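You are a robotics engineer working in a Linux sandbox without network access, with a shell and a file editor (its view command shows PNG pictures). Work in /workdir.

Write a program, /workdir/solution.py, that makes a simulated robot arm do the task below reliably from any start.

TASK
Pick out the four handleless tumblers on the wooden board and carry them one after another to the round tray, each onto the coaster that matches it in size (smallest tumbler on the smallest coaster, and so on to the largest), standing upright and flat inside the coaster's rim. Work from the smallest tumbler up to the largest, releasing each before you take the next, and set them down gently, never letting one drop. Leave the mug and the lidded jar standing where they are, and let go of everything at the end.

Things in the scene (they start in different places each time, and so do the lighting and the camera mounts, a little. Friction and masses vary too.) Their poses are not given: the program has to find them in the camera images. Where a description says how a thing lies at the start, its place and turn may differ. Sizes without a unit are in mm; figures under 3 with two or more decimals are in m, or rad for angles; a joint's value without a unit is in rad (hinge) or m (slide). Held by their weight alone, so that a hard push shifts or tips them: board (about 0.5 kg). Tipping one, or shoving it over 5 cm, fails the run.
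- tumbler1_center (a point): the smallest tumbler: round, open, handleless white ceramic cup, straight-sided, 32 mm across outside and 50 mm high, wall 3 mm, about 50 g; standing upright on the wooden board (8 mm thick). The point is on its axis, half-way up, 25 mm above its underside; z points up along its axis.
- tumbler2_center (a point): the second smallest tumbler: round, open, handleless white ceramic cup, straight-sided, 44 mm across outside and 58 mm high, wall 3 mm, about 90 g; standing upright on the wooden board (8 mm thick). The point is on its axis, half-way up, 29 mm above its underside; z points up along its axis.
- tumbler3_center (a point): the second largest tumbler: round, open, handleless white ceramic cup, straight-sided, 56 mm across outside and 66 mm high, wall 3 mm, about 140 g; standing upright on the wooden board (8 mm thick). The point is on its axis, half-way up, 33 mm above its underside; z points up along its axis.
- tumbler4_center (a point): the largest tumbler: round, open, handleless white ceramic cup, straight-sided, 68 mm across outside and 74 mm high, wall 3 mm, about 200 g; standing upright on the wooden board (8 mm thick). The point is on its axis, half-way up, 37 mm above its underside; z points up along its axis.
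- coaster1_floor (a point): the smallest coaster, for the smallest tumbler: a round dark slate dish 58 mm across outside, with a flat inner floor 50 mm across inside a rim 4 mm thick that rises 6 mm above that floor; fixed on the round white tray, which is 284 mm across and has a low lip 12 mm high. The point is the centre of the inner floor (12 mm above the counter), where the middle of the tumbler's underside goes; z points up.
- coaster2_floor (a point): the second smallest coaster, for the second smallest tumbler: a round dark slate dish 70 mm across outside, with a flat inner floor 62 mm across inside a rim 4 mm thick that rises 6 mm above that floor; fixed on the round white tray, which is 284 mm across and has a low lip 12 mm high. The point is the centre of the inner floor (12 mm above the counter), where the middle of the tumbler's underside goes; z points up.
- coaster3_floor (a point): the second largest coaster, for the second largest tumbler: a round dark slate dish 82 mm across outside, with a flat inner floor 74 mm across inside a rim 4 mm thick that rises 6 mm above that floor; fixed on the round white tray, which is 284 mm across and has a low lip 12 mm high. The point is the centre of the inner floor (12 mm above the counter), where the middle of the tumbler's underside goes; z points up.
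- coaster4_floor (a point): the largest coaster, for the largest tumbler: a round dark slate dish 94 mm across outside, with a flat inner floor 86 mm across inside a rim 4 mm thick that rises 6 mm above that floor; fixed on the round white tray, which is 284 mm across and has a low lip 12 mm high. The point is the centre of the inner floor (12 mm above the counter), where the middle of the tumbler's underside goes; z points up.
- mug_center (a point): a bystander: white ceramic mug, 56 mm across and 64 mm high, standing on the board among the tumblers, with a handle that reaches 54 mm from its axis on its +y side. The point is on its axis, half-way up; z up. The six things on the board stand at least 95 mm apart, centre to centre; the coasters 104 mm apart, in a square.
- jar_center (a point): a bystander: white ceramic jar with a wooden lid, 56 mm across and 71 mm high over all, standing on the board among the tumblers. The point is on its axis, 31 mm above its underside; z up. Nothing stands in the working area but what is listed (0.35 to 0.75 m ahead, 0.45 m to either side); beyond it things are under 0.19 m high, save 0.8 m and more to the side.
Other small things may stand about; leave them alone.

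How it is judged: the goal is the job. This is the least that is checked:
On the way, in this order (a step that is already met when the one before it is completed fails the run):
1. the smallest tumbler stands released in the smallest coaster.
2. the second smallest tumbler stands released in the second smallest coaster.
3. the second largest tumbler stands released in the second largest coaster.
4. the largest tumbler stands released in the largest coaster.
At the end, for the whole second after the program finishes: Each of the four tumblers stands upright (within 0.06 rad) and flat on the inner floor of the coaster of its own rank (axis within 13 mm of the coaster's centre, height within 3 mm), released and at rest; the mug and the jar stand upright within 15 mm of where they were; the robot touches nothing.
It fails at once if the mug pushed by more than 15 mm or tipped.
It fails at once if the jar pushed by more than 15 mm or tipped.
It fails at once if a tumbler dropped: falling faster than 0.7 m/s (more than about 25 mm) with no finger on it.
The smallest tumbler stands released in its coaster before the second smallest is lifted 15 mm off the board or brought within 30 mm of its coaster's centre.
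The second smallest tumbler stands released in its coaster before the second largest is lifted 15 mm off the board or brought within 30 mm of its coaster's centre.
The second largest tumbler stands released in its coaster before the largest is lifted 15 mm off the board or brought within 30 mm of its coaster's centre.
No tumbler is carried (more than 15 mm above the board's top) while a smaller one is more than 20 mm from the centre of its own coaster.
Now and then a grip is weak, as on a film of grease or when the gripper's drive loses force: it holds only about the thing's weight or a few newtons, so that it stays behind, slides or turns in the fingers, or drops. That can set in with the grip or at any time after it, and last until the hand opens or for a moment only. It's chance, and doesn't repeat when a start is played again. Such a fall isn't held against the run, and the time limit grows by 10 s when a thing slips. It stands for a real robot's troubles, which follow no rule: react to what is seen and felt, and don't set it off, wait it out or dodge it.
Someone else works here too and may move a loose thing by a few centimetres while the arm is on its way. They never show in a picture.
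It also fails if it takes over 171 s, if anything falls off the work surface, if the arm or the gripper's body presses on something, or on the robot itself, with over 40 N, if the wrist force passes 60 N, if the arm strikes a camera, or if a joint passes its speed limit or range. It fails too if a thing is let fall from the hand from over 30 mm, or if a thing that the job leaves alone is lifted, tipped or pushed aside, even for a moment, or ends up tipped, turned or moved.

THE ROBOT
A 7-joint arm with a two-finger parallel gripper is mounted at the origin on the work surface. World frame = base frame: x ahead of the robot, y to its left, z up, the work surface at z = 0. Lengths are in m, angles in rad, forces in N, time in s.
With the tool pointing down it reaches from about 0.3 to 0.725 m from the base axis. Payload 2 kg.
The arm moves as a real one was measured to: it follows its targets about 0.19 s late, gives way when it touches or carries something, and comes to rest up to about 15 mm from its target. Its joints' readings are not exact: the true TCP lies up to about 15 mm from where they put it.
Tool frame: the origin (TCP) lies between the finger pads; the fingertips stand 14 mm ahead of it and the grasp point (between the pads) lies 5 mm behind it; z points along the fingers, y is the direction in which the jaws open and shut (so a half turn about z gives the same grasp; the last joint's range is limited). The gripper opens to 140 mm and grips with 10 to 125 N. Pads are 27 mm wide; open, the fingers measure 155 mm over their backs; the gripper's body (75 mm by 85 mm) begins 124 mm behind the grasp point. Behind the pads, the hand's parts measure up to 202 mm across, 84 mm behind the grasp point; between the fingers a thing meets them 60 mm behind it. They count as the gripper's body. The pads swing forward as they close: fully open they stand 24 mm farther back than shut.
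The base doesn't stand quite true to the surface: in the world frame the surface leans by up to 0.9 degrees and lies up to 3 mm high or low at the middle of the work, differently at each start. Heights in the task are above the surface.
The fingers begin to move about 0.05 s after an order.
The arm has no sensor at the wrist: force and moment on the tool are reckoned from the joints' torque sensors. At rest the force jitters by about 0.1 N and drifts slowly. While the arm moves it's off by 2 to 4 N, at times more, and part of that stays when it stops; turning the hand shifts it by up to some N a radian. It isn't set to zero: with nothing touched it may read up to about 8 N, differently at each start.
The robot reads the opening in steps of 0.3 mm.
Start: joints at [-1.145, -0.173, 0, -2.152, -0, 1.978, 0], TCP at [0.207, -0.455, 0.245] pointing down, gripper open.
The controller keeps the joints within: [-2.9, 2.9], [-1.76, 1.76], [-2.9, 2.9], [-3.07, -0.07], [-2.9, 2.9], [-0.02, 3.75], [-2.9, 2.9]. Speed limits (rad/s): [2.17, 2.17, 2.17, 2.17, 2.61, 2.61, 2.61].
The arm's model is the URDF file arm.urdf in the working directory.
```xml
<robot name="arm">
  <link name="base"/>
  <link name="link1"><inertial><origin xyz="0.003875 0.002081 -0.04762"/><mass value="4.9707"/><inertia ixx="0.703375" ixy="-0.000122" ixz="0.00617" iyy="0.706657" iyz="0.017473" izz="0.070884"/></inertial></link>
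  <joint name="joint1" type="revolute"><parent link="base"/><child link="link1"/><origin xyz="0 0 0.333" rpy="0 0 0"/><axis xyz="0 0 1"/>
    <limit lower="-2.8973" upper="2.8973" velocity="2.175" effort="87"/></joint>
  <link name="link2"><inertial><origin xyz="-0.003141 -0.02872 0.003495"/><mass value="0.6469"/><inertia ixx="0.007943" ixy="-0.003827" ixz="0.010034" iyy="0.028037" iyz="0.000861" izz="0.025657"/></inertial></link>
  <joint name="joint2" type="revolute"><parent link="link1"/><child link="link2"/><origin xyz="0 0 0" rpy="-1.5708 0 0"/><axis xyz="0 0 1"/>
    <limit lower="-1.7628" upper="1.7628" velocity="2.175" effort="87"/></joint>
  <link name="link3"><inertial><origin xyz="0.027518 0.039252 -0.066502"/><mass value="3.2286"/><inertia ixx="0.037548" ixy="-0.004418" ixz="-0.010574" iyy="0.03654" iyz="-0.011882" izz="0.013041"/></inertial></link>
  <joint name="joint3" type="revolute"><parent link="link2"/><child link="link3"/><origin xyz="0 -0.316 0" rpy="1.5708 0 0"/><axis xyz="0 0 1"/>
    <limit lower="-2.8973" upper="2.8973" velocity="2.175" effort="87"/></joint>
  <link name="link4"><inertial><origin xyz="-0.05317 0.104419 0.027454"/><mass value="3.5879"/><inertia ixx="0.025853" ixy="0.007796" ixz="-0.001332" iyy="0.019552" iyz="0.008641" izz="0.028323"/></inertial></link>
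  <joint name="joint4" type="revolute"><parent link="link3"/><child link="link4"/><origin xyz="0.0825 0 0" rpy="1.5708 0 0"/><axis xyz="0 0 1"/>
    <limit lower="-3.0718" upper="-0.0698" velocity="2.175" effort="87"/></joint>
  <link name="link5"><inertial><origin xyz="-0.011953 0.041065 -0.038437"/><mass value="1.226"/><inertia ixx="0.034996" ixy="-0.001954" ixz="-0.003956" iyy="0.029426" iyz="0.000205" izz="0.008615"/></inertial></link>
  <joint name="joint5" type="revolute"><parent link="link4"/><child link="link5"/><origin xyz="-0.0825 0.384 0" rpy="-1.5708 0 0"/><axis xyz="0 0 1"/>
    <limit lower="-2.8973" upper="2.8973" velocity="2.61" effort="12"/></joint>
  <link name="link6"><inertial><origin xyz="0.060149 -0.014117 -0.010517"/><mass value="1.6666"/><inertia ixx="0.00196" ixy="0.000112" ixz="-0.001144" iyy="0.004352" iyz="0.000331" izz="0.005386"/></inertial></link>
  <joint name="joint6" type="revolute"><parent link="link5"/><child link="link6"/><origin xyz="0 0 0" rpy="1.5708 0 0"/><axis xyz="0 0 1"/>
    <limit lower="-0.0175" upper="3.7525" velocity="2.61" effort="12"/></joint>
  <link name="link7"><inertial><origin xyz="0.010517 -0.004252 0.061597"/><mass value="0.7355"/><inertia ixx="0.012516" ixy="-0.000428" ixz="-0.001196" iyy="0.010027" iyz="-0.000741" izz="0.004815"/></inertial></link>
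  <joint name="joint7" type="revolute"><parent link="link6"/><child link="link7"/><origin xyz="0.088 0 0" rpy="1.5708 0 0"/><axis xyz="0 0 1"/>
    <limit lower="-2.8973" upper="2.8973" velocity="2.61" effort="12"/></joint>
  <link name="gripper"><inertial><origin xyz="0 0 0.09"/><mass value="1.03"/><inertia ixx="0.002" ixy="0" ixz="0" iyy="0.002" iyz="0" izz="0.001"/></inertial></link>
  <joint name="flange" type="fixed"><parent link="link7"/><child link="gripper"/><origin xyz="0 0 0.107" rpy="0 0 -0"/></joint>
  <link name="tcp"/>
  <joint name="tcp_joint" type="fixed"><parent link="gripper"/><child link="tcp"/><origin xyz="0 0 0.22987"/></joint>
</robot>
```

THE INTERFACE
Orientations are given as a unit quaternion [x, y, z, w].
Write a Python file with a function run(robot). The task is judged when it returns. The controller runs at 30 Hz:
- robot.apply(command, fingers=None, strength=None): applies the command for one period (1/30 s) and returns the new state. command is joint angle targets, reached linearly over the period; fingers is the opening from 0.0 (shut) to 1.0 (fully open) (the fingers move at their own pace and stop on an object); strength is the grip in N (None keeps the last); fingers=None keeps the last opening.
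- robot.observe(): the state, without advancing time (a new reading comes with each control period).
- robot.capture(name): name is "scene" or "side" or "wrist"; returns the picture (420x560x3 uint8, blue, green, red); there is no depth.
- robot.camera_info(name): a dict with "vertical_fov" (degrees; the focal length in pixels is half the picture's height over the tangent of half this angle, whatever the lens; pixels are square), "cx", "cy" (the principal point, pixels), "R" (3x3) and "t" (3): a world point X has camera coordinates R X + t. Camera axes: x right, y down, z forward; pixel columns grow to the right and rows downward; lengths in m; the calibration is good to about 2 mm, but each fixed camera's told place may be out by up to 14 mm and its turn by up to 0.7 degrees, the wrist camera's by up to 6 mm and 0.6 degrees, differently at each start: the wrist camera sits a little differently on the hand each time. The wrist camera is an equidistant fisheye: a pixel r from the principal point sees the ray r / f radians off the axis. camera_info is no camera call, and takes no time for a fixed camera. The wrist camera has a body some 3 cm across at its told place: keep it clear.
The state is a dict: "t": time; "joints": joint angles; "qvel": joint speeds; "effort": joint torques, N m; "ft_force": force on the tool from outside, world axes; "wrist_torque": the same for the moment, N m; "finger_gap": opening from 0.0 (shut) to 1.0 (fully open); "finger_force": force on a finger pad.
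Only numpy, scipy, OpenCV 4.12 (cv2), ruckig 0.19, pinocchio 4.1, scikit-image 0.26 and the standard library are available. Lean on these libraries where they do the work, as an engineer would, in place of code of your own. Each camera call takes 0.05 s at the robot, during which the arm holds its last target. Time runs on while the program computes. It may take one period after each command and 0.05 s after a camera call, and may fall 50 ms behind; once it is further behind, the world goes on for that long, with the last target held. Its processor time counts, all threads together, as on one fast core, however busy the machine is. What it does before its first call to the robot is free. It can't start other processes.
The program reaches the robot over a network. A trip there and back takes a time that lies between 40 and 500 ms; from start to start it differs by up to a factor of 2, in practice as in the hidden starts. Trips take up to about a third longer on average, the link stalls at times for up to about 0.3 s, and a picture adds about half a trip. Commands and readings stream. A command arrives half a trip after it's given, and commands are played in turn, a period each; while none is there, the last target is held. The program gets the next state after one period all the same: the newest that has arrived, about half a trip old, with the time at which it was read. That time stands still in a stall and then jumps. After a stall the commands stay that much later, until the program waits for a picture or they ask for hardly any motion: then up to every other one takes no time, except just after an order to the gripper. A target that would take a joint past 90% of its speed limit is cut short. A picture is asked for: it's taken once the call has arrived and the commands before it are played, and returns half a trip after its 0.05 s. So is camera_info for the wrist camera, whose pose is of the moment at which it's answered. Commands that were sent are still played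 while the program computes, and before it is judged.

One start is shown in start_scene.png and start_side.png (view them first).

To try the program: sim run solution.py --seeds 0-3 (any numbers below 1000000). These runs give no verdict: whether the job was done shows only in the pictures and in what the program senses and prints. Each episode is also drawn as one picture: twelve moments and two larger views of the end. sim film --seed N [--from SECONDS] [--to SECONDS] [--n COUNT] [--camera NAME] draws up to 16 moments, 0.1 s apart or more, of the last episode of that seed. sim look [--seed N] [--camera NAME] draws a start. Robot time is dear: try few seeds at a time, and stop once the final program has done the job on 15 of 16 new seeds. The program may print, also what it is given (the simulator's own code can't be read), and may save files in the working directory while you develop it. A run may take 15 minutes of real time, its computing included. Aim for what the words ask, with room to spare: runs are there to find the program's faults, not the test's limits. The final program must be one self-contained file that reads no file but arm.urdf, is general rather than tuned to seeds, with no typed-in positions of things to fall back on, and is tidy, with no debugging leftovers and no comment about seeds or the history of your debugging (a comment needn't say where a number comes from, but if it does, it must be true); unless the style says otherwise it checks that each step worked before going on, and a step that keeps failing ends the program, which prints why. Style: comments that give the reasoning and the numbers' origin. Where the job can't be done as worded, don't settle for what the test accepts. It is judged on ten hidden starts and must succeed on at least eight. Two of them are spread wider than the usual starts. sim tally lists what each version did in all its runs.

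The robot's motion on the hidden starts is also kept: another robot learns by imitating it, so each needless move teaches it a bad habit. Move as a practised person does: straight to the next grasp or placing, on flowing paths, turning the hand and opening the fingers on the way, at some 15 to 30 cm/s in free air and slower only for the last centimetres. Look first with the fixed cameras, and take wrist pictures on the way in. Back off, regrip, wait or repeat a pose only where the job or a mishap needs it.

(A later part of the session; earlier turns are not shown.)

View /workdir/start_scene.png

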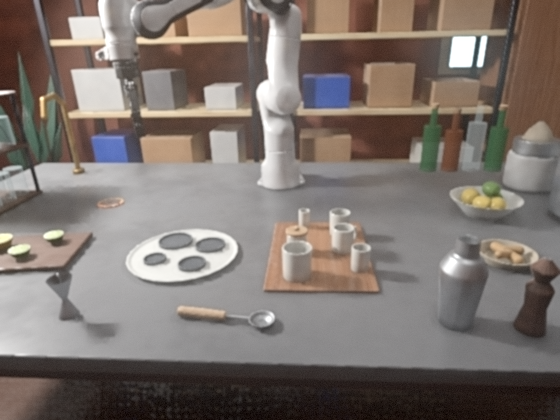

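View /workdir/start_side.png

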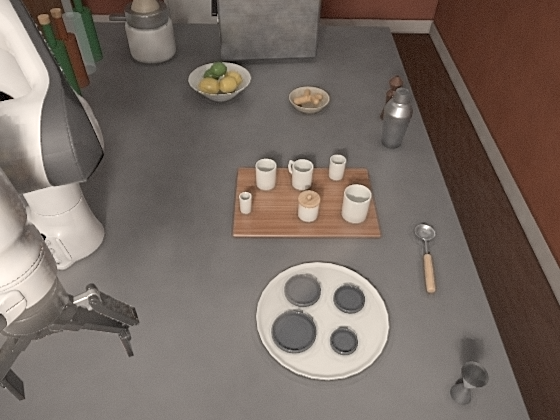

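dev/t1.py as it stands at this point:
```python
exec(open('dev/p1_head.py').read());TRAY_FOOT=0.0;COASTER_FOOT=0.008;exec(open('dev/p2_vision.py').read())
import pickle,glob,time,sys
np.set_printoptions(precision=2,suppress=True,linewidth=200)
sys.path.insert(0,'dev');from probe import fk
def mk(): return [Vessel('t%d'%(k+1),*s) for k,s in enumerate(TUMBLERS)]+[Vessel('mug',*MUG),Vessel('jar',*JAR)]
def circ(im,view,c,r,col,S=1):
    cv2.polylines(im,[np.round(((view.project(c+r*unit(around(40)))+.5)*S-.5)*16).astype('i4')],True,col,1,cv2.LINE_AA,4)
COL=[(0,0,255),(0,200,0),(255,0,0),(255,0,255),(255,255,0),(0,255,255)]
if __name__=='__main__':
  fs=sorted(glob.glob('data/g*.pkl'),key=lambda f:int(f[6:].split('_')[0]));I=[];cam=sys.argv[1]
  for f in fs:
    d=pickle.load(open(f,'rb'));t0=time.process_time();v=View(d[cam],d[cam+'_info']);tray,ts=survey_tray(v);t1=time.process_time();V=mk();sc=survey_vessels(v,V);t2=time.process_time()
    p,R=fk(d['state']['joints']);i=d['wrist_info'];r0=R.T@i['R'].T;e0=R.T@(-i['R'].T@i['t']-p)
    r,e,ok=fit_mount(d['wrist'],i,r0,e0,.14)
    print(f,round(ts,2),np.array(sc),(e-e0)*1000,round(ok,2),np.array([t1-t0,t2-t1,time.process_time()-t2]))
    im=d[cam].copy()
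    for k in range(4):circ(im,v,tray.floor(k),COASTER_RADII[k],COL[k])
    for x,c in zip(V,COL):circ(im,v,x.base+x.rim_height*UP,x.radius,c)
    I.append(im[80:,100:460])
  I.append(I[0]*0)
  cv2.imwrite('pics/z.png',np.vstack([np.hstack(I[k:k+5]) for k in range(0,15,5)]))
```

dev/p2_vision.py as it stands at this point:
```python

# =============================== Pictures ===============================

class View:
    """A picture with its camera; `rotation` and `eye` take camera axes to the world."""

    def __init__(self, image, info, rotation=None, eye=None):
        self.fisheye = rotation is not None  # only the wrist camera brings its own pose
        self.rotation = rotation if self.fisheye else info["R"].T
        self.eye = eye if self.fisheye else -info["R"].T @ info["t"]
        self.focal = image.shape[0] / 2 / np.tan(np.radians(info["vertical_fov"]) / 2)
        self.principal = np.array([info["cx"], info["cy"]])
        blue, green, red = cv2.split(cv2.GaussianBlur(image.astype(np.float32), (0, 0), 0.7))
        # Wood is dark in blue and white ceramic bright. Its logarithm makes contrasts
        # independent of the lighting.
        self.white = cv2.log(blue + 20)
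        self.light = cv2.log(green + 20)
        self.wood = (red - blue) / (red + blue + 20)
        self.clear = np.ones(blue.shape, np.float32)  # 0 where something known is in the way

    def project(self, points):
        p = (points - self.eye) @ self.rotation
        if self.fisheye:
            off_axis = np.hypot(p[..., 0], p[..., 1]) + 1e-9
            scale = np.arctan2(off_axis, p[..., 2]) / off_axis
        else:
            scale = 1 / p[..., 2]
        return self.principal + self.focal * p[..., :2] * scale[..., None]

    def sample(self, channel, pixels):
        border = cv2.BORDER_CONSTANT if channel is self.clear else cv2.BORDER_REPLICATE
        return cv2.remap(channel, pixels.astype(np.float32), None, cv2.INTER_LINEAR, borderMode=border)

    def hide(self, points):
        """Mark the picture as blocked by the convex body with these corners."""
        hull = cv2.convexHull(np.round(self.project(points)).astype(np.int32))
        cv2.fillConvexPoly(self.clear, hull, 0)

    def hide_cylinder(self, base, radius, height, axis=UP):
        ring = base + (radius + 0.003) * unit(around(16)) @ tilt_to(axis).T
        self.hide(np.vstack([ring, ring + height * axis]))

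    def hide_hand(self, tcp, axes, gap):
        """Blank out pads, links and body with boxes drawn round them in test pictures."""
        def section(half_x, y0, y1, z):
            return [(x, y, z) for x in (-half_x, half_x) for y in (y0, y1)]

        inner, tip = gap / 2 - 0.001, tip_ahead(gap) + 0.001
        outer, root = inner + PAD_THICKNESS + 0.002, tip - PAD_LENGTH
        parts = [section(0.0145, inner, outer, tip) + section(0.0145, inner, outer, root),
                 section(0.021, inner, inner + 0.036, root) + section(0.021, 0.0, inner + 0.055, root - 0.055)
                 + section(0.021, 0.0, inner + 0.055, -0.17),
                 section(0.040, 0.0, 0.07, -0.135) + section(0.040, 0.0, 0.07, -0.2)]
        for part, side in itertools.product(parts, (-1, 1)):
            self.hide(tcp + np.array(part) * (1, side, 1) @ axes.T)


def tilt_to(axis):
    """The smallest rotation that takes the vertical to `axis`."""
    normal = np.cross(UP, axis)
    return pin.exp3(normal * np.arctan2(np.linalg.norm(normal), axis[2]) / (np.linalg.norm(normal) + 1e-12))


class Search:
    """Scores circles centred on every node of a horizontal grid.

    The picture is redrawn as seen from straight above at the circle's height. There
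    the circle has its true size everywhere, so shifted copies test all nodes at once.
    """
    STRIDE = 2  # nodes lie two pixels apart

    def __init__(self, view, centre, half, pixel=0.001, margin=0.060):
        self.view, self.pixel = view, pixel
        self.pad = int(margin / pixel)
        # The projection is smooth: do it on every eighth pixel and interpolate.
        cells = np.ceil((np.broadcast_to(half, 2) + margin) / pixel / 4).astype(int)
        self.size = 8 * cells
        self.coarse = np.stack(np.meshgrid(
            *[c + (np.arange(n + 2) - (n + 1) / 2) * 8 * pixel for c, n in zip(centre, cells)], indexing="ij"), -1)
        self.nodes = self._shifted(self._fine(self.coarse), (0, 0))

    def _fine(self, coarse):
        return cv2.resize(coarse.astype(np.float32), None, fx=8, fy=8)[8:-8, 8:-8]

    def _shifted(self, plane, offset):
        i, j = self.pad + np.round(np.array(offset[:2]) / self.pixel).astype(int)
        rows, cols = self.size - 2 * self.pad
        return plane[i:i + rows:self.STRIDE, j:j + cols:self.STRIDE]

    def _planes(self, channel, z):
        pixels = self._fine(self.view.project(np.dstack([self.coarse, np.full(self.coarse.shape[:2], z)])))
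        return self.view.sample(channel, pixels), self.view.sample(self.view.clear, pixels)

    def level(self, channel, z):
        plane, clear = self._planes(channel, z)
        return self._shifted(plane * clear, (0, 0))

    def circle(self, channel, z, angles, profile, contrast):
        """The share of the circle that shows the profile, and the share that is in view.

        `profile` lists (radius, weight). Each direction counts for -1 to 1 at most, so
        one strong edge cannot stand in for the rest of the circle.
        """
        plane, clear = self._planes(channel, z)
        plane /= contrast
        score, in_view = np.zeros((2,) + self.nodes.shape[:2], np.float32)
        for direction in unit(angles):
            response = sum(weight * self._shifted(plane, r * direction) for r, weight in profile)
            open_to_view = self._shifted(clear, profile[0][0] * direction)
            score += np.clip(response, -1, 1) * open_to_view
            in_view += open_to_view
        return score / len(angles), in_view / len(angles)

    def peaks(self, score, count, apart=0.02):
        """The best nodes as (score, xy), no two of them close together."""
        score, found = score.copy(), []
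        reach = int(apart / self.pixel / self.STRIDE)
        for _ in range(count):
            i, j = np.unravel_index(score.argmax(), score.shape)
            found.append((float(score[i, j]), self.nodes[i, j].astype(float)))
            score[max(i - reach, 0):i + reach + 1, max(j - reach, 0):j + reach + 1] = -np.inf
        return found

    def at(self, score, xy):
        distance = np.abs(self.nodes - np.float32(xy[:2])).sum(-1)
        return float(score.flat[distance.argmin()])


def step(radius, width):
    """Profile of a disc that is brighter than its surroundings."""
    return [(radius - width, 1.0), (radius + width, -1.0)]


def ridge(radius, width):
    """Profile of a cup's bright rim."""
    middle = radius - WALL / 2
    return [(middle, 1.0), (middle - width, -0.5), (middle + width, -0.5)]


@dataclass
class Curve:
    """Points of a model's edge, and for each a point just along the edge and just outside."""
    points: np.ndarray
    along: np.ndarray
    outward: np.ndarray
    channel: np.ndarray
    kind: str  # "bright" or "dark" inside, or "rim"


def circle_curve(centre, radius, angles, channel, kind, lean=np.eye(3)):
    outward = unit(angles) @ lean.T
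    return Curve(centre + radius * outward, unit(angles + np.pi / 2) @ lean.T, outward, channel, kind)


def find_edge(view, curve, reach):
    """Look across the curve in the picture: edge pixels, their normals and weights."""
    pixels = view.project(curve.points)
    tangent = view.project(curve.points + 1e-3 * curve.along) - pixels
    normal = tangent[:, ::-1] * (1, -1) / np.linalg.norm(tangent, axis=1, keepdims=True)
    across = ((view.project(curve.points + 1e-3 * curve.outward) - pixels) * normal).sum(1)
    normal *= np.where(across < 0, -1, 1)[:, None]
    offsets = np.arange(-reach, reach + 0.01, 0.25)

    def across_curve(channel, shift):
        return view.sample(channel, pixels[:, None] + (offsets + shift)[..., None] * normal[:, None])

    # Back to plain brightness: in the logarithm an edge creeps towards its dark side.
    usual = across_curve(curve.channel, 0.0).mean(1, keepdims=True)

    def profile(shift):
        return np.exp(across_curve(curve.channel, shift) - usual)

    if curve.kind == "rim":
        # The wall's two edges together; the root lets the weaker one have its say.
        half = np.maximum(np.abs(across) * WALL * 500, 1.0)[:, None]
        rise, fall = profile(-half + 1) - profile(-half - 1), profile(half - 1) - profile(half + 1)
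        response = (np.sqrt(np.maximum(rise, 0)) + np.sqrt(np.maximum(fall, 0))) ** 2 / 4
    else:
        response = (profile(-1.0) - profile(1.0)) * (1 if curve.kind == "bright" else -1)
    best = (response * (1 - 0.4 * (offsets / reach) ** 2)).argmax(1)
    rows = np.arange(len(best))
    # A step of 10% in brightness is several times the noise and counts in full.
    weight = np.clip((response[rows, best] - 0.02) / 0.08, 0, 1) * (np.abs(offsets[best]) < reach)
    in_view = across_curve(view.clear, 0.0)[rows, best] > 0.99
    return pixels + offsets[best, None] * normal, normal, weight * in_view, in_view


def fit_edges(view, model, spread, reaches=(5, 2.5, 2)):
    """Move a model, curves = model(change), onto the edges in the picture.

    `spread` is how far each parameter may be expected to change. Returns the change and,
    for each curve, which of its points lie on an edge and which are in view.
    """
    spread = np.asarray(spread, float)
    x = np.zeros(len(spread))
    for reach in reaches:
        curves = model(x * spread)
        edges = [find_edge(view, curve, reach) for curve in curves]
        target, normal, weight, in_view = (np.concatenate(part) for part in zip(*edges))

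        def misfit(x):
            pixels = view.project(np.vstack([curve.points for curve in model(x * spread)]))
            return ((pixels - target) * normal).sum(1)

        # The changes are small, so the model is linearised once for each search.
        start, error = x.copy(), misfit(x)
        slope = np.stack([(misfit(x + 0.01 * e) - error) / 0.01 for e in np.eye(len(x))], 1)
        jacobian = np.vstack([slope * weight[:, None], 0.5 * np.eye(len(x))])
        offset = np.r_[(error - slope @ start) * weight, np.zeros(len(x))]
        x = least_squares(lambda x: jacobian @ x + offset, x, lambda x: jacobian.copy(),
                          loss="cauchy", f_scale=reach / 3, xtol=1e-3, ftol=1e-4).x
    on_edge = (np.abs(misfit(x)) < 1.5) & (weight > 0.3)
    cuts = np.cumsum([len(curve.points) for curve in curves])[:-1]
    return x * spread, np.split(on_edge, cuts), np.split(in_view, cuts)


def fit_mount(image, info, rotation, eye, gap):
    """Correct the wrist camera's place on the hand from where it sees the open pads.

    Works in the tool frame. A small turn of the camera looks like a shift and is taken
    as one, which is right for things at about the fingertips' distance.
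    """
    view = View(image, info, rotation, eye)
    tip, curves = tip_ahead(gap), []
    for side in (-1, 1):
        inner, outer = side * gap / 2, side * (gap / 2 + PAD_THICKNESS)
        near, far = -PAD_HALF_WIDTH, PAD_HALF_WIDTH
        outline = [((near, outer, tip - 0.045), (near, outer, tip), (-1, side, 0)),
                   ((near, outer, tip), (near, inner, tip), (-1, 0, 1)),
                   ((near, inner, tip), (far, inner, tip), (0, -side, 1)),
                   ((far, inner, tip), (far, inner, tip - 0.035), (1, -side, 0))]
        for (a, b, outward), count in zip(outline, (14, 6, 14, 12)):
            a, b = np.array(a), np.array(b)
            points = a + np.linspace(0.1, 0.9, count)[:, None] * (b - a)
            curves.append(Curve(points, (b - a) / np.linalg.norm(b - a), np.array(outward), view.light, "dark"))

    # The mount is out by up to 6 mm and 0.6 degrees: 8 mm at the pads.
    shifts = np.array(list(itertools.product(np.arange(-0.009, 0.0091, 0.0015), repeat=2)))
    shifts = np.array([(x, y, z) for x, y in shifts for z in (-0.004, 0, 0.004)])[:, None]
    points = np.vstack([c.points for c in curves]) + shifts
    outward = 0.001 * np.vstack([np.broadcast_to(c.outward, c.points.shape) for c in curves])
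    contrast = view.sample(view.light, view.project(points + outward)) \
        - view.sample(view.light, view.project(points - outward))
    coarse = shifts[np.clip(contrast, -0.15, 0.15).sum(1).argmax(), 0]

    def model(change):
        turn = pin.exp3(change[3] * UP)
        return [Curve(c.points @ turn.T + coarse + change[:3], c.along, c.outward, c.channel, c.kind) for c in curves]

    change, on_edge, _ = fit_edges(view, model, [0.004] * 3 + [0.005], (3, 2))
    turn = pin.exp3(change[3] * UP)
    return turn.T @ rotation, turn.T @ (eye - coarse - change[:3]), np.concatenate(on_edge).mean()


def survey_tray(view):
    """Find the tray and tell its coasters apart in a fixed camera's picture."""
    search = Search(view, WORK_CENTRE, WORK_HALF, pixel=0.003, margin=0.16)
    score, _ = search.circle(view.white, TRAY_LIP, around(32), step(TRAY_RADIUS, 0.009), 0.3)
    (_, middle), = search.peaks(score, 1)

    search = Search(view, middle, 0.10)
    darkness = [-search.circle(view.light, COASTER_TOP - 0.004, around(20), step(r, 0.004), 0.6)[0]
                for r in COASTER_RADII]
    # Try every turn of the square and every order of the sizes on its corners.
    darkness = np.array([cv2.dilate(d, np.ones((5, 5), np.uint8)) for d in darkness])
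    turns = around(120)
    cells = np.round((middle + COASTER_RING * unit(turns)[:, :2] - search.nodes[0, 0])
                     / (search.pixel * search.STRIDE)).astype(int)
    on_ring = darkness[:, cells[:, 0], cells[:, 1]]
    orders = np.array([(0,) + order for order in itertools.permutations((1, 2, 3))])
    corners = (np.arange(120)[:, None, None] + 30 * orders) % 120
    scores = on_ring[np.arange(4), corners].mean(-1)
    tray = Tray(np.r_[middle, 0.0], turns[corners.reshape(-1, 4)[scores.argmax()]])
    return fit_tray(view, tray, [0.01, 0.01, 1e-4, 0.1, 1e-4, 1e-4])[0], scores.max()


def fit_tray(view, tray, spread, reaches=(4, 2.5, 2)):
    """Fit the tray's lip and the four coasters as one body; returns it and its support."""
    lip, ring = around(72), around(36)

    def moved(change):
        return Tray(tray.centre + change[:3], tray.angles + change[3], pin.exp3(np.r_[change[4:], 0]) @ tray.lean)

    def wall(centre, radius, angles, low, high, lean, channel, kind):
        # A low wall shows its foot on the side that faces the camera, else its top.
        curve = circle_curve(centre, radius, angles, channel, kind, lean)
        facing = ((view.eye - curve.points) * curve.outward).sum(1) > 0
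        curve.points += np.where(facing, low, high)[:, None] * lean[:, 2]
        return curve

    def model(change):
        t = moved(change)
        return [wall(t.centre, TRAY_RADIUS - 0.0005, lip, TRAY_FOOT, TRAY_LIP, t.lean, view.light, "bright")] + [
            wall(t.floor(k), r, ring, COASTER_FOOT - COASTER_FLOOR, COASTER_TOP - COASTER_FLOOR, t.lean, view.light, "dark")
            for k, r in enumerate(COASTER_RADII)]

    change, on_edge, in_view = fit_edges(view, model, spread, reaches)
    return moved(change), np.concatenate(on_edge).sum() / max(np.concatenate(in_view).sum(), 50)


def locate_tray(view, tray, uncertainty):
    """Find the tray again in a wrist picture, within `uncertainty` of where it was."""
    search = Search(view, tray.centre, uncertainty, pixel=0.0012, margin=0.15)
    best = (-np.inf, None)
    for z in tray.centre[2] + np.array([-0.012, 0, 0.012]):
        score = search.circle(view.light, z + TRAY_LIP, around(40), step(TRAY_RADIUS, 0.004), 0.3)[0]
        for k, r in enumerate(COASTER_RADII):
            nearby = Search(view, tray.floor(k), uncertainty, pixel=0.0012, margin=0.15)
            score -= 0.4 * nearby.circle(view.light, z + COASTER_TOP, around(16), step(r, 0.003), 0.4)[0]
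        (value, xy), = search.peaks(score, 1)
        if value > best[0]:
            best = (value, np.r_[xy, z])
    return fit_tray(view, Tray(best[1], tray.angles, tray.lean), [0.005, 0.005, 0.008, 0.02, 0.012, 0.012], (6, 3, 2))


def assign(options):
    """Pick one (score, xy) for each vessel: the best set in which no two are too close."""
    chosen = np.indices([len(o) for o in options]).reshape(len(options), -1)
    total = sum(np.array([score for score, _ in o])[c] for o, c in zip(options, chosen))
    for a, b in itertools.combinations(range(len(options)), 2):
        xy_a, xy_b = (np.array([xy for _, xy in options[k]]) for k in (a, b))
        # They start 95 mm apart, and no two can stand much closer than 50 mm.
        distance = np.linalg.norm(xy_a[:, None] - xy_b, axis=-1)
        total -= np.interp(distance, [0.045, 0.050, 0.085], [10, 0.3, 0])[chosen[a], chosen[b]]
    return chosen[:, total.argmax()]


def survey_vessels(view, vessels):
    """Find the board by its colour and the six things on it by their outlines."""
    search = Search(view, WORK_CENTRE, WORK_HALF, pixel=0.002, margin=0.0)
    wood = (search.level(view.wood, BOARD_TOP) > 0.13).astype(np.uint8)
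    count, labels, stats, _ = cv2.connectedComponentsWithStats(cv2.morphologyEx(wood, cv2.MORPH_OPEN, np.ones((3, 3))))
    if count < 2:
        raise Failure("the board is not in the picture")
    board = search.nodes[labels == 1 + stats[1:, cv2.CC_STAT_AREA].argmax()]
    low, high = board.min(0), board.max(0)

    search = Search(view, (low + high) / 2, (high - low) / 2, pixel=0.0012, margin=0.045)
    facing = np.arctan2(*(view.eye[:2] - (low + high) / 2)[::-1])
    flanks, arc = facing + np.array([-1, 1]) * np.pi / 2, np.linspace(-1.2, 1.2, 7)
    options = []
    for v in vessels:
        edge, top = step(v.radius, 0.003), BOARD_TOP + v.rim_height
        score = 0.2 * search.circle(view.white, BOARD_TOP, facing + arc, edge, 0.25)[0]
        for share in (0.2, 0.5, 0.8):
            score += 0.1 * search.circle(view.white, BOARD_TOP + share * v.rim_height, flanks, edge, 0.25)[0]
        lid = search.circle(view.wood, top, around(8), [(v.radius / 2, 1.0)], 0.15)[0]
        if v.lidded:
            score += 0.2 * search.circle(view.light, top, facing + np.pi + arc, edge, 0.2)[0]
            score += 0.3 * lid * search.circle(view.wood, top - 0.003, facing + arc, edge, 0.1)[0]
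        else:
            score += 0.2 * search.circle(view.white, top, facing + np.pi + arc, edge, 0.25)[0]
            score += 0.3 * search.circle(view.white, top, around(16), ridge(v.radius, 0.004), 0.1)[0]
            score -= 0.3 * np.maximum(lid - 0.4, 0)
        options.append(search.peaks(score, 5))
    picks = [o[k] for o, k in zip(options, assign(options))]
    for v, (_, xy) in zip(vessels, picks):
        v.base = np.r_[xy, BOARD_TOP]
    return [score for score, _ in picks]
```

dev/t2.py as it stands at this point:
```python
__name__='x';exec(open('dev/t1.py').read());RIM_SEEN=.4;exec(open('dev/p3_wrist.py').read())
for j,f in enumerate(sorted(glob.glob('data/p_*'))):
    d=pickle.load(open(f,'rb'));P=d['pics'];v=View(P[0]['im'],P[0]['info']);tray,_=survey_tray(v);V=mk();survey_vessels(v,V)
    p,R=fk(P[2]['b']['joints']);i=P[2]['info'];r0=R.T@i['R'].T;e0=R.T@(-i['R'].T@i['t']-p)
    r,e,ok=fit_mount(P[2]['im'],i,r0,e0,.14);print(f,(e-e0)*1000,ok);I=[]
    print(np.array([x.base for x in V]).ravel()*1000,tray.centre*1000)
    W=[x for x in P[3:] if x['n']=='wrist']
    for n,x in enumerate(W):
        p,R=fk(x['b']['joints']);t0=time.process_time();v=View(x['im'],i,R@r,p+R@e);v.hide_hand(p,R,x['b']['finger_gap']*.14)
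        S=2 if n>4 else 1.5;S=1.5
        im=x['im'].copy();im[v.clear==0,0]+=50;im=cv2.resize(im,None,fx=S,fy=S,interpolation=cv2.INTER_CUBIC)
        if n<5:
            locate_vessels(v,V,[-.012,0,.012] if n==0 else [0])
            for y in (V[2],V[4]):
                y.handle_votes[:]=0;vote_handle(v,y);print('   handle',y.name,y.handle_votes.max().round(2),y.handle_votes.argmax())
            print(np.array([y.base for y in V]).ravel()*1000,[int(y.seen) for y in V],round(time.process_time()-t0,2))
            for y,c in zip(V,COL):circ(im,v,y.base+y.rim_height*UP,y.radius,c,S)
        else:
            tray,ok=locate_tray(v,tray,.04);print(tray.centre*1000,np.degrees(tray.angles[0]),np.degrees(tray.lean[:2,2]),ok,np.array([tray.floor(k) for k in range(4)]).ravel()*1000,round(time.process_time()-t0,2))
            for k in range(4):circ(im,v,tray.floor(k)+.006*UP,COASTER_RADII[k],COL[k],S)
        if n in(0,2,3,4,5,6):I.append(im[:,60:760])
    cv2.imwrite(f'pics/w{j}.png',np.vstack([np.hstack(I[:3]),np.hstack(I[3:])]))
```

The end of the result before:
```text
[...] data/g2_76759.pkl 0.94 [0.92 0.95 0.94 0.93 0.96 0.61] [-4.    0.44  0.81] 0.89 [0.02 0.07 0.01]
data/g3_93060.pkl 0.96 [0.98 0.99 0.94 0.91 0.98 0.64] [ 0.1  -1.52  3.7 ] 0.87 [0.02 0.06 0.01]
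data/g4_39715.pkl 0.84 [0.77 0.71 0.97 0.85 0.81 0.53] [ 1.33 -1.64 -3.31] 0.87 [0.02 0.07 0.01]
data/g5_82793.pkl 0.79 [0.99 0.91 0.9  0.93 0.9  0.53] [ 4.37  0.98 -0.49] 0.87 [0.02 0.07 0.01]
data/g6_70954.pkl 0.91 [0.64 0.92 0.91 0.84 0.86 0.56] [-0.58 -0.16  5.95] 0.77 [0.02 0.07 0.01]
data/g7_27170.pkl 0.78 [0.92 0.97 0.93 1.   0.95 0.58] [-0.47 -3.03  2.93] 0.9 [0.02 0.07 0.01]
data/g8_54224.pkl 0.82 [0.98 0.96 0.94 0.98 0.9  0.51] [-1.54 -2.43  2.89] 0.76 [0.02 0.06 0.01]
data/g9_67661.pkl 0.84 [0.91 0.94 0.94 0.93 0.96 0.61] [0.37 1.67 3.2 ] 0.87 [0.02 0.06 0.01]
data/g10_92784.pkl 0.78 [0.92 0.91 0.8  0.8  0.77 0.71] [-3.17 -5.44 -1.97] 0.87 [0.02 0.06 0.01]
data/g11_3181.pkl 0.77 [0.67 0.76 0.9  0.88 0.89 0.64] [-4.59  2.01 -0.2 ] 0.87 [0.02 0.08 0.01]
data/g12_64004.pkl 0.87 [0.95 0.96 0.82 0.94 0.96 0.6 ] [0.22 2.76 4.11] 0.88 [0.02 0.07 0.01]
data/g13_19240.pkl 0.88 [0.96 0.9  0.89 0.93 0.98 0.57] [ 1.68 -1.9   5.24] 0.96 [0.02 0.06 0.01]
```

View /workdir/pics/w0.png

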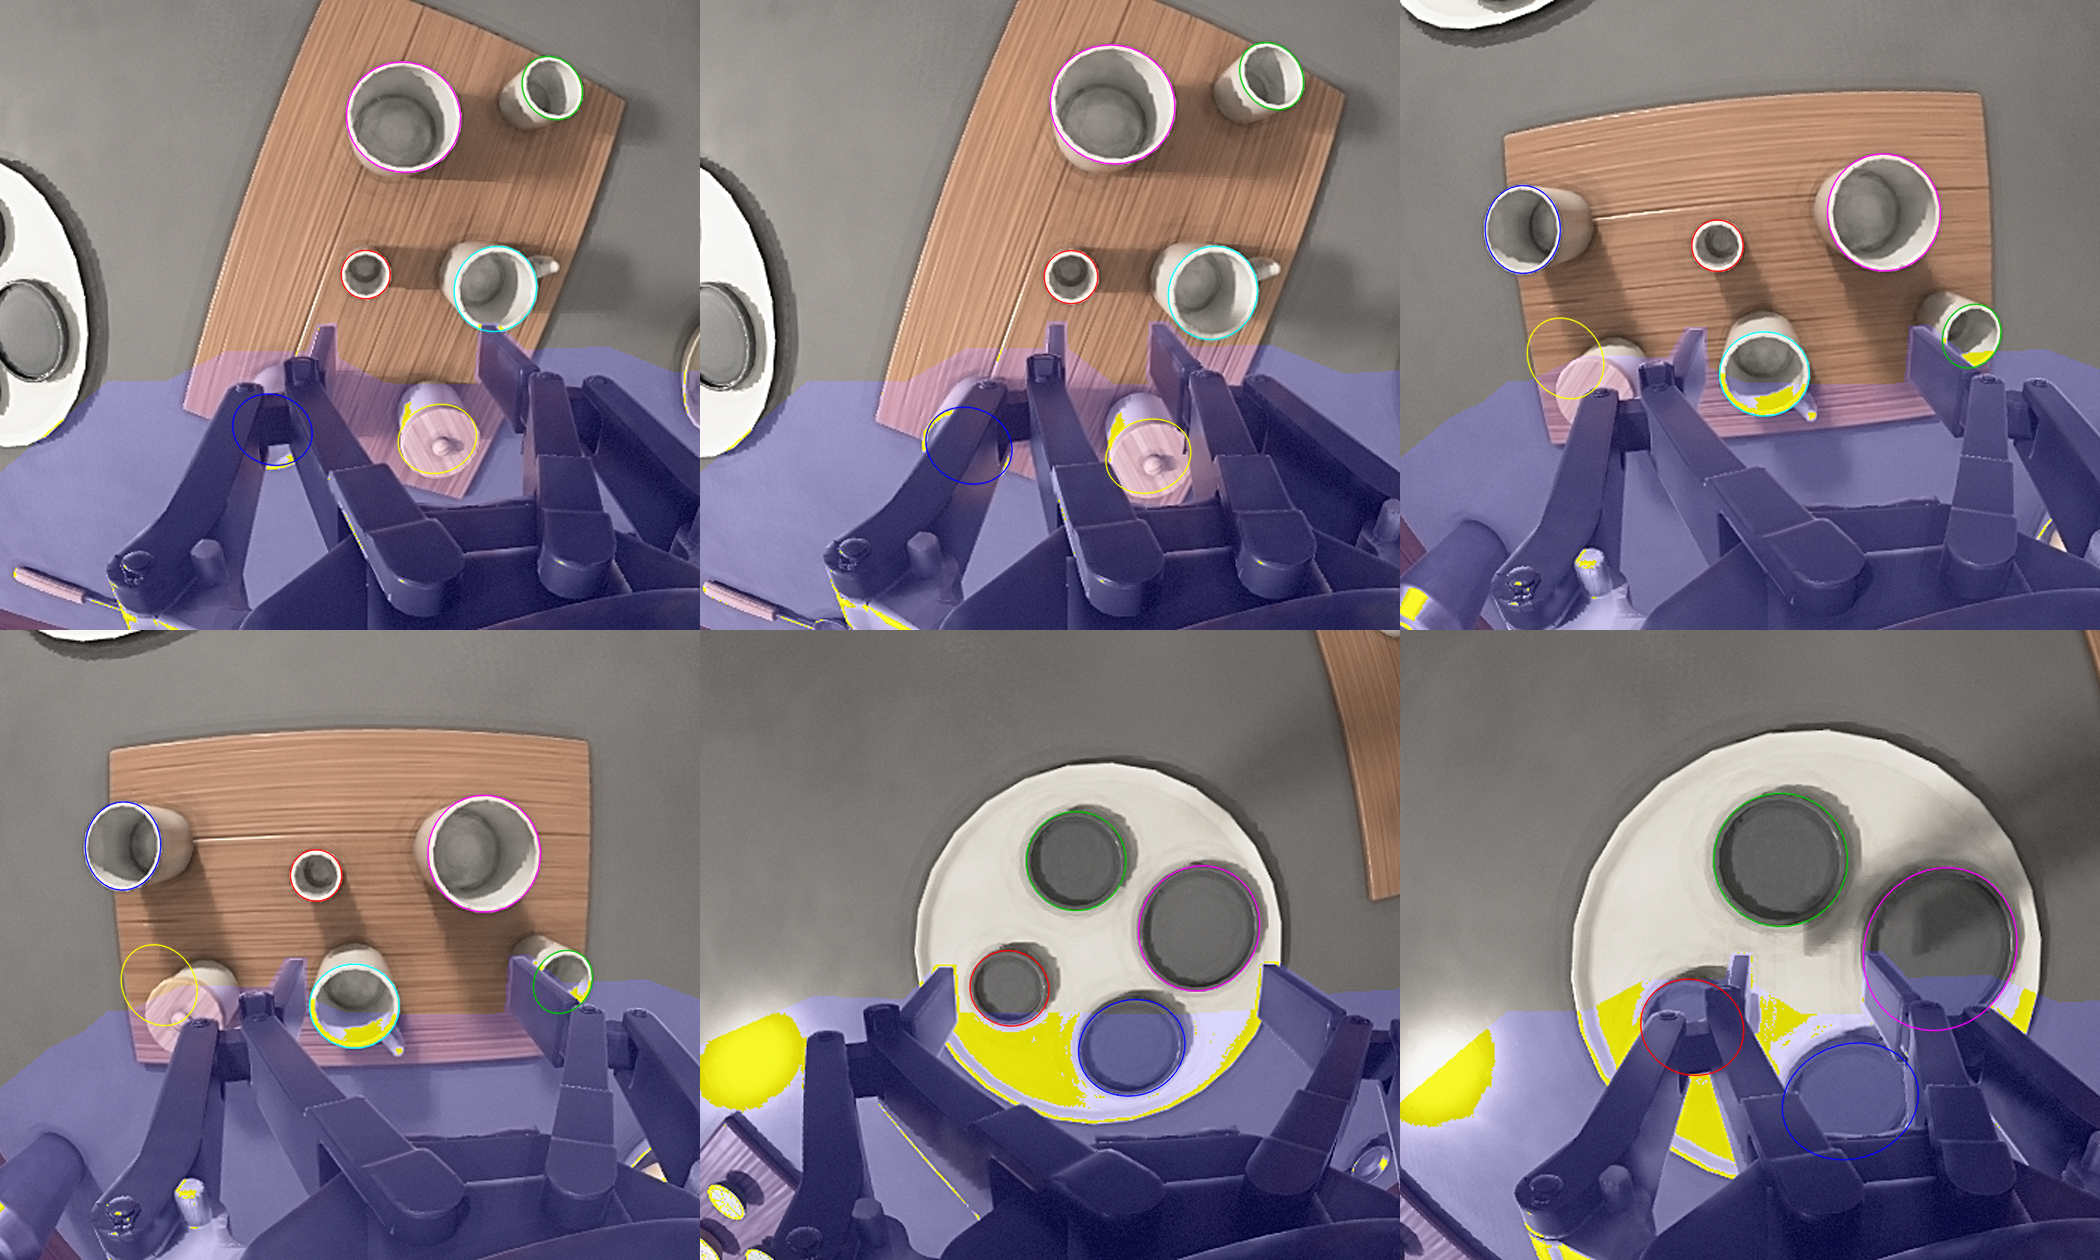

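```bash
cd /workdir; python - <<'E'
s=open('dev/p2_vision.py').read()
a=s.index("        parts = [section");b=s.index("        for part, side in")
s=s[:a]+'''        parts = [section(0.0145, inner, outer, tip) + section(0.0145, inner, outer, root),
                 section(0.015, inner, inner + 0.034, root) + section(0.015, inner, inner + 0.034, root - 0.02),
                 section(0.021, inner + 0.001, inner + 0.016, root - 0.005) + section(0.021, 0.004, 0.021, -0.155),
                 section(0.015, inner + 0.018, inner + 0.035, root - 0.012) + section(0.015, 0.042, 0.070, -0.145),
                 section(0.022, 0.0, 0.05, -0.135) + section(0.040, 0.0, 0.05, -0.16) + section(0.0, 0.0, 0.09, -0.17)]
'''+s[b:]
open('dev/p2_vision.py','w').write(s)
E
sed -i 's/im\[v.clear==0,0\]+=50/im[v.clear==0,0]=160/' dev/t2.py
cat > dev/t3.py <<'E'
__name__='x';exec(open('dev/t1.py').read());RIM_SEEN=.4;exec(open('dev/p3_wrist.py').read())
Z=[]
for j,f in enumerate(sorted(glob.glob('data/p_*'))):
    d=pickle.load(open(f,'rb'));P=d['pics'];v=View(P[0]['im'],P[0]['info']);tray,_=survey_tray(v);V=mk();survey_vessels(v,V)
    def crop(im,v,c,w,cs):
        u=v.project(c).astype(int);S=6*40//w;b=cv2.resize(im,None,fx=S,fy=S,interpolation=cv2.INTER_CUBIC)
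        for cc,r,col in cs:circ(b,v,cc,r,col,S)
        return cv2.getRectSubPix(b,(480,480),tuple(map(float,u*S)))
    J=V[5];Z.append(crop(P[0]['im'],v,J.base+.04*UP,20,[(J.base+h*UP,.028,c) for h,c in((0,COL[0]),(.062,COL[1]))]))
    p,R=fk(P[2]['b']['joints']);i=P[2]['info'];r0=R.T@i['R'].T;e0=R.T@(-i['R'].T@i['t']-p)
    r,e,ok=fit_mount(P[2]['im'],i,r0,e0,.14)
    W=[x for x in P[3:] if x['n']=='wrist']
    for n in (5,6):
        x=W[n];p,R=fk(x['b']['joints']);v=View(x['im'],i,R@r,p+R@e);v.hide_hand(p,R,x['b']['finger_gap']*.14)
        tray,ok=locate_tray(v,tray,.04)
        for TRAY_FOOT in (0,.006,.012):
          for COASTER_FOOT in (.006,.012,.018):
            t,ok=fit_tray(v,tray,[.005,.005,.008,.02,.012,.012]);print(j,n,TRAY_FOOT,COASTER_FOOT,t.centre*1000,np.degrees(t.lean[:2,2]),round(ok,2))
        TRAY_FOOT=0;COASTER_FOOT=.008
    k=int(np.argmin([v.project(tray.floor(k))[1] for k in range(4)]))
    Z.append(crop(x['im'],v,tray.floor(k),80,[(tray.floor(k)+.006*UP,COASTER_RADII[k],COL[0]),(tray.centre+.012*UP,.142,COL[0])]))
cv2.imwrite('pics/z.png',np.vstack([np.hstack(Z[::2]),np.hstack(Z[1::2])]))
E
OMP_NUM_THREADS=1 python dev/t2.py >/dev/null;python dev/t3.py
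```

View /workdir/pics/w1.png

View /workdir/pics/z.png

```text
0 5 0 0.006 [ 551.14 -131.82    4.36] [-1.21  2.11] 0.95
0 5 0 0.012 [ 550.99 -131.87    3.88] [-1.29  1.88] 0.94
0 5 0 0.018 [ 550.8  -131.82    3.47] [-1.62  1.94] 0.96
0 5 0.006 0.006 [ 551.14 -131.82    4.36] [-1.21  2.11] 0.95
0 5 0.006 0.012 [ 550.99 -131.87    3.88] [-1.29  1.88] 0.94
0 5 0.006 0.018 [ 550.8  -131.82    3.47] [-1.62  1.94] 0.96
0 5 0.012 0.006 [ 551.14 -131.82    4.36] [-1.21  2.11] 0.95
0 5 0.012 0.012 [ 550.99 -131.87    3.88] [-1.29  1.88] 0.94
0 5 0.012 0.018 [ 550.8  -131.82    3.47] [-1.62  1.94] 0.96
0 6 0 0.006 [ 550.   -129.88    5.76] [-1.73  2.47] 0.97
0 6 0 0.012 [ 549.57 -129.93    4.26] [-1.28  1.91] 0.97
0 6 0 0.018 [ 549.54 -130.04    4.6 ] [-1.65  1.96] 0.89
0 6 0.006 0.006 [ 550.   -129.88    5.76] [-1.73  2.47] 0.97
0 6 0.006 0.012 [ 549.57 -129.93    4.26] [-1.28  1.91] 0.97
0 6 0.006 0.018 [ 549.54 -130.04    4.6 ] [-1.65  1.96] 0.89
0 6 0.012 0.006 [ 550.   -129.88    5.76] [-1.73  2.47] 0.97
0 6 0.012 0.012 [ 549.57 -129.93    4.26] [-1.28  1.91] 0.97
0 6 0.012 0.018 [ 549.54 -130.04    4.6 ] [-1.65  1.96] 0.89
1 5 0 0.006 [ 522.06 -236.36   -2.94] [-1.04  1.3 ] 0.94
1 5 0 0.012 [ 521.94 -236.34   -3.08] [-1.2   1.28] 0.94
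1 5 0 0.018 [ 521.77 -236.25   -3.39] [-1.55  1.34] 0.93
1 5 0.006 0.006 [ 522.06 -236.36   -2.94] [-1.04  1.3 ] 0.94
1 5 0.006 0.012 [ 521.94 -236.34   -3.08] [-1.2   1.28] 0.94
1 5 0.006 0.018 [ 521.77 -236.25   -3.39] [-1.55  1.34] 0.93
1 5 0.012 0.006 [ 522.06 -236.36   -2.94] [-1.04  1.3 ] 0.94
1 5 0.012 0.012 [ 521.94 -236.34   -3.08] [-1.2   1.28] 0.94
1 5 0.012 0.018 [ 521.77 -236.25   -3.39] [-1.55  1.34] 0.93
1 6 0 0.006 [ 520.9  -234.79   -3.02] [-1.05  1.03] 0.89
1 6 0 0.012 [ 520.67 -234.94   -3.04] [-1.24  0.93] 0.94
1 6 0 0.018 [ 520.51 -234.97   -3.05] [-1.56  0.92] 0.88
1 6 0.006 0.006 [ 520.9  -234.79   -3.02] [-1.05  1.03] 0.89
1 6 0.006 0.012 [ 520.67 -234.94   -3.04] [-1.24  0.93] 0.94
1 6 0.006 0.018 [ 520.51 -234.97   -3.05] [-1.56  0.92] 0.88
1 6 0.012 0.006 [ 520.9  -234.79   -3.02] [-1.05  1.03] 0.89
1 6 0.012 0.012 [ 520.67 -234.94   -3.04] [-1.24  0.93] 0.94
1 6 0.012 0.018 [ 520.51 -234.97   -3.05] [-1.56  0.92] 0.88
2 5 0 0.006 [462.35 220.25  -1.57] [-2.29  0.8 ] 0.99
2 5 0 0.012 [462.2  220.21  -1.77] [-2.48  0.72] 0.98
2 5 0 0.018 [462.03 220.26  -2.02] [-2.79  0.81] 0.99
2 5 0.006 0.006 [462.35 220.25  -1.57] [-2.29  0.8 ] 0.99
2 5 0.006 0.012 [462.2  220.21  -1.77] [-2.48  0.72] 0.98
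2 5 0.006 0.018 [462.03 220.26  -2.02] [-2.79  0.81] 0.99
2 5 0.012 0.006 [462.35 220.25  -1.57] [-2.29  0.8 ] 0.99
2 5 0.012 0.012 [462.2  220.21  -1.77] [-2.48  0.72] 0.98
2 5 0.012 0.018 [462.03 220.26  -2.02] [-2.79  0.81] 0.99
2 6 0 0.006 [460.73 221.25  -0.61] [-2.65  1.23] 0.99
2 6 0 0.012 [460.39 221.06  -1.5 ] [-2.55  0.62] 0.99
2 6 0 0.018 [460.22 220.97  -1.64] [-2.88  0.58] 0.95
2 6 0.006 0.006 [460.73 221.25  -0.61] [-2.65  1.23] 0.99
2 6 0.006 0.012 [460.39 221.06  -1.5 ] [-2.55  0.62] 0.99
2 6 0.006 0.018 [460.22 220.97  -1.64] [-2.88  0.58] 0.95
2 6 0.012 0.006 [460.73 221.25  -0.61] [-2.65  1.23] 0.99
2 6 0.012 0.012 [460.39 221.06  -1.5 ] [-2.55  0.62] 0.99
2 6 0.012 0.018 [460.22 220.97  -1.64] [-2.88  0.58] 0.95
```

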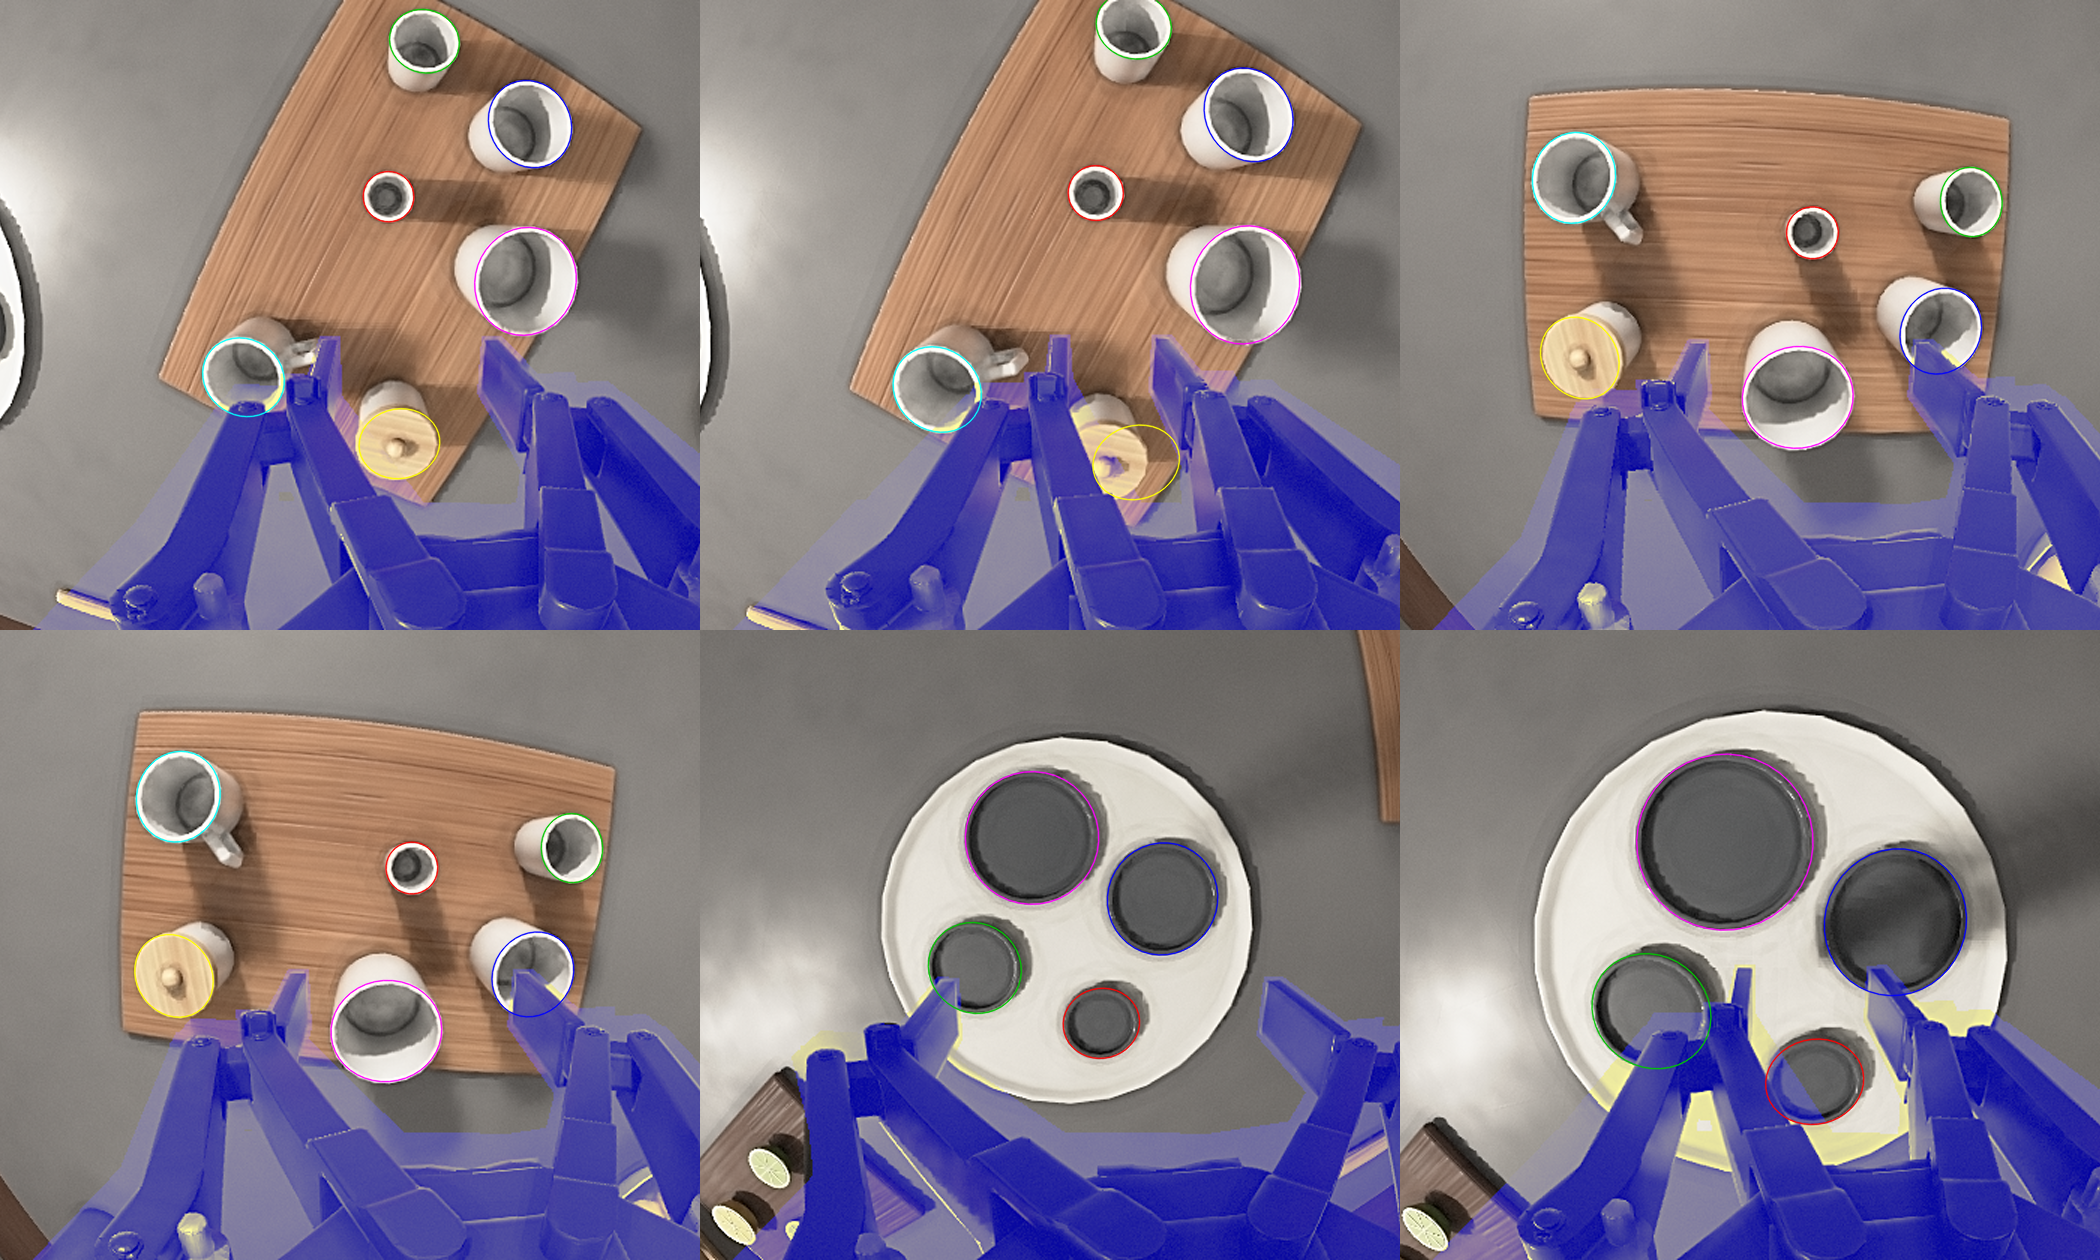

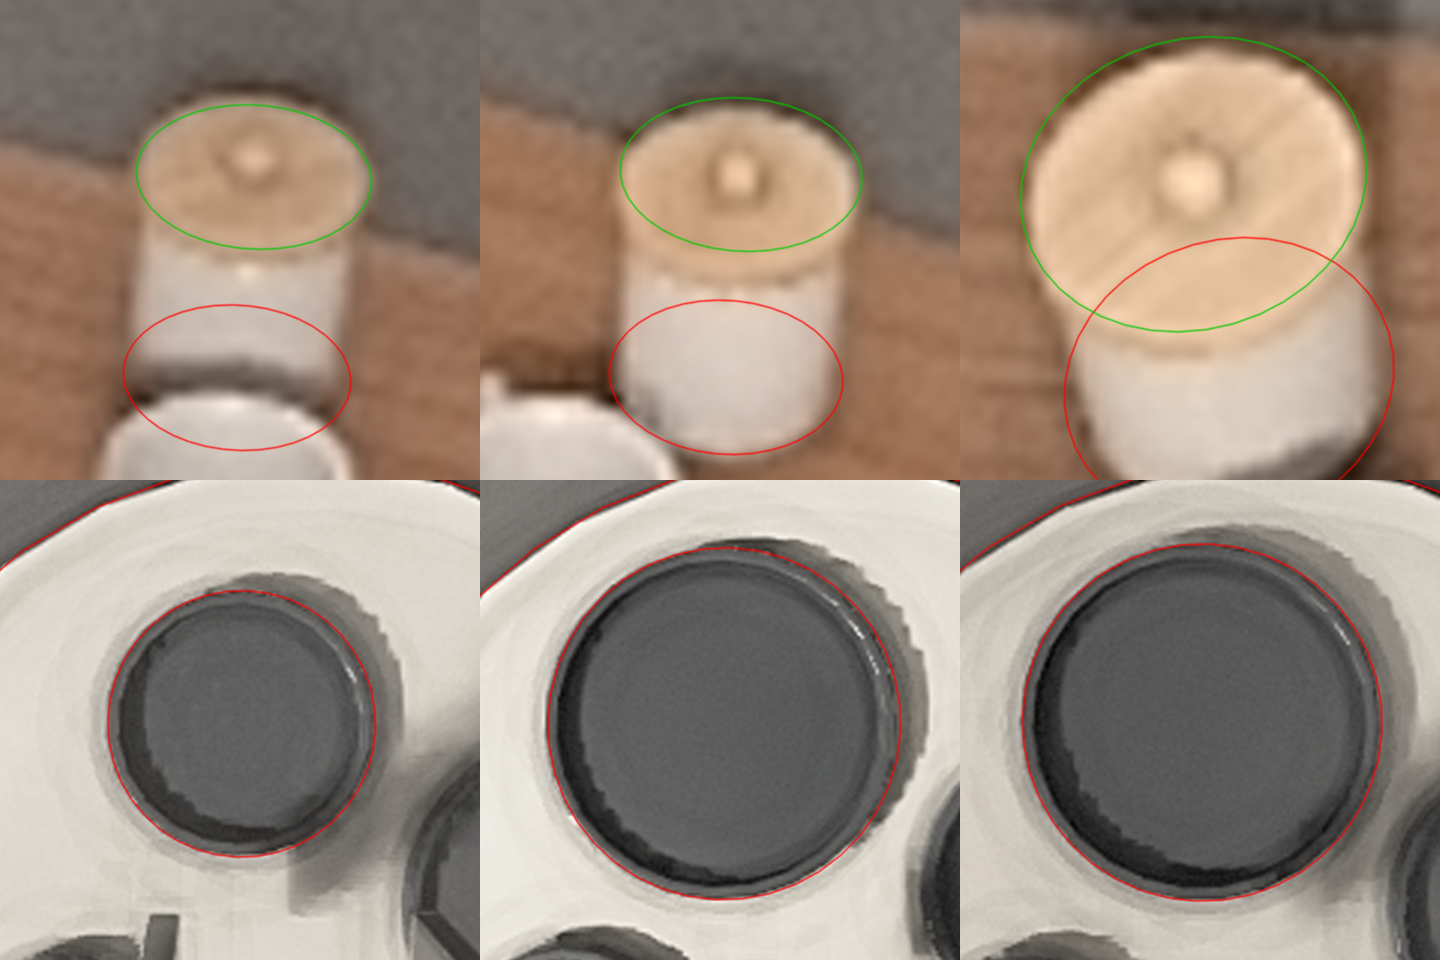

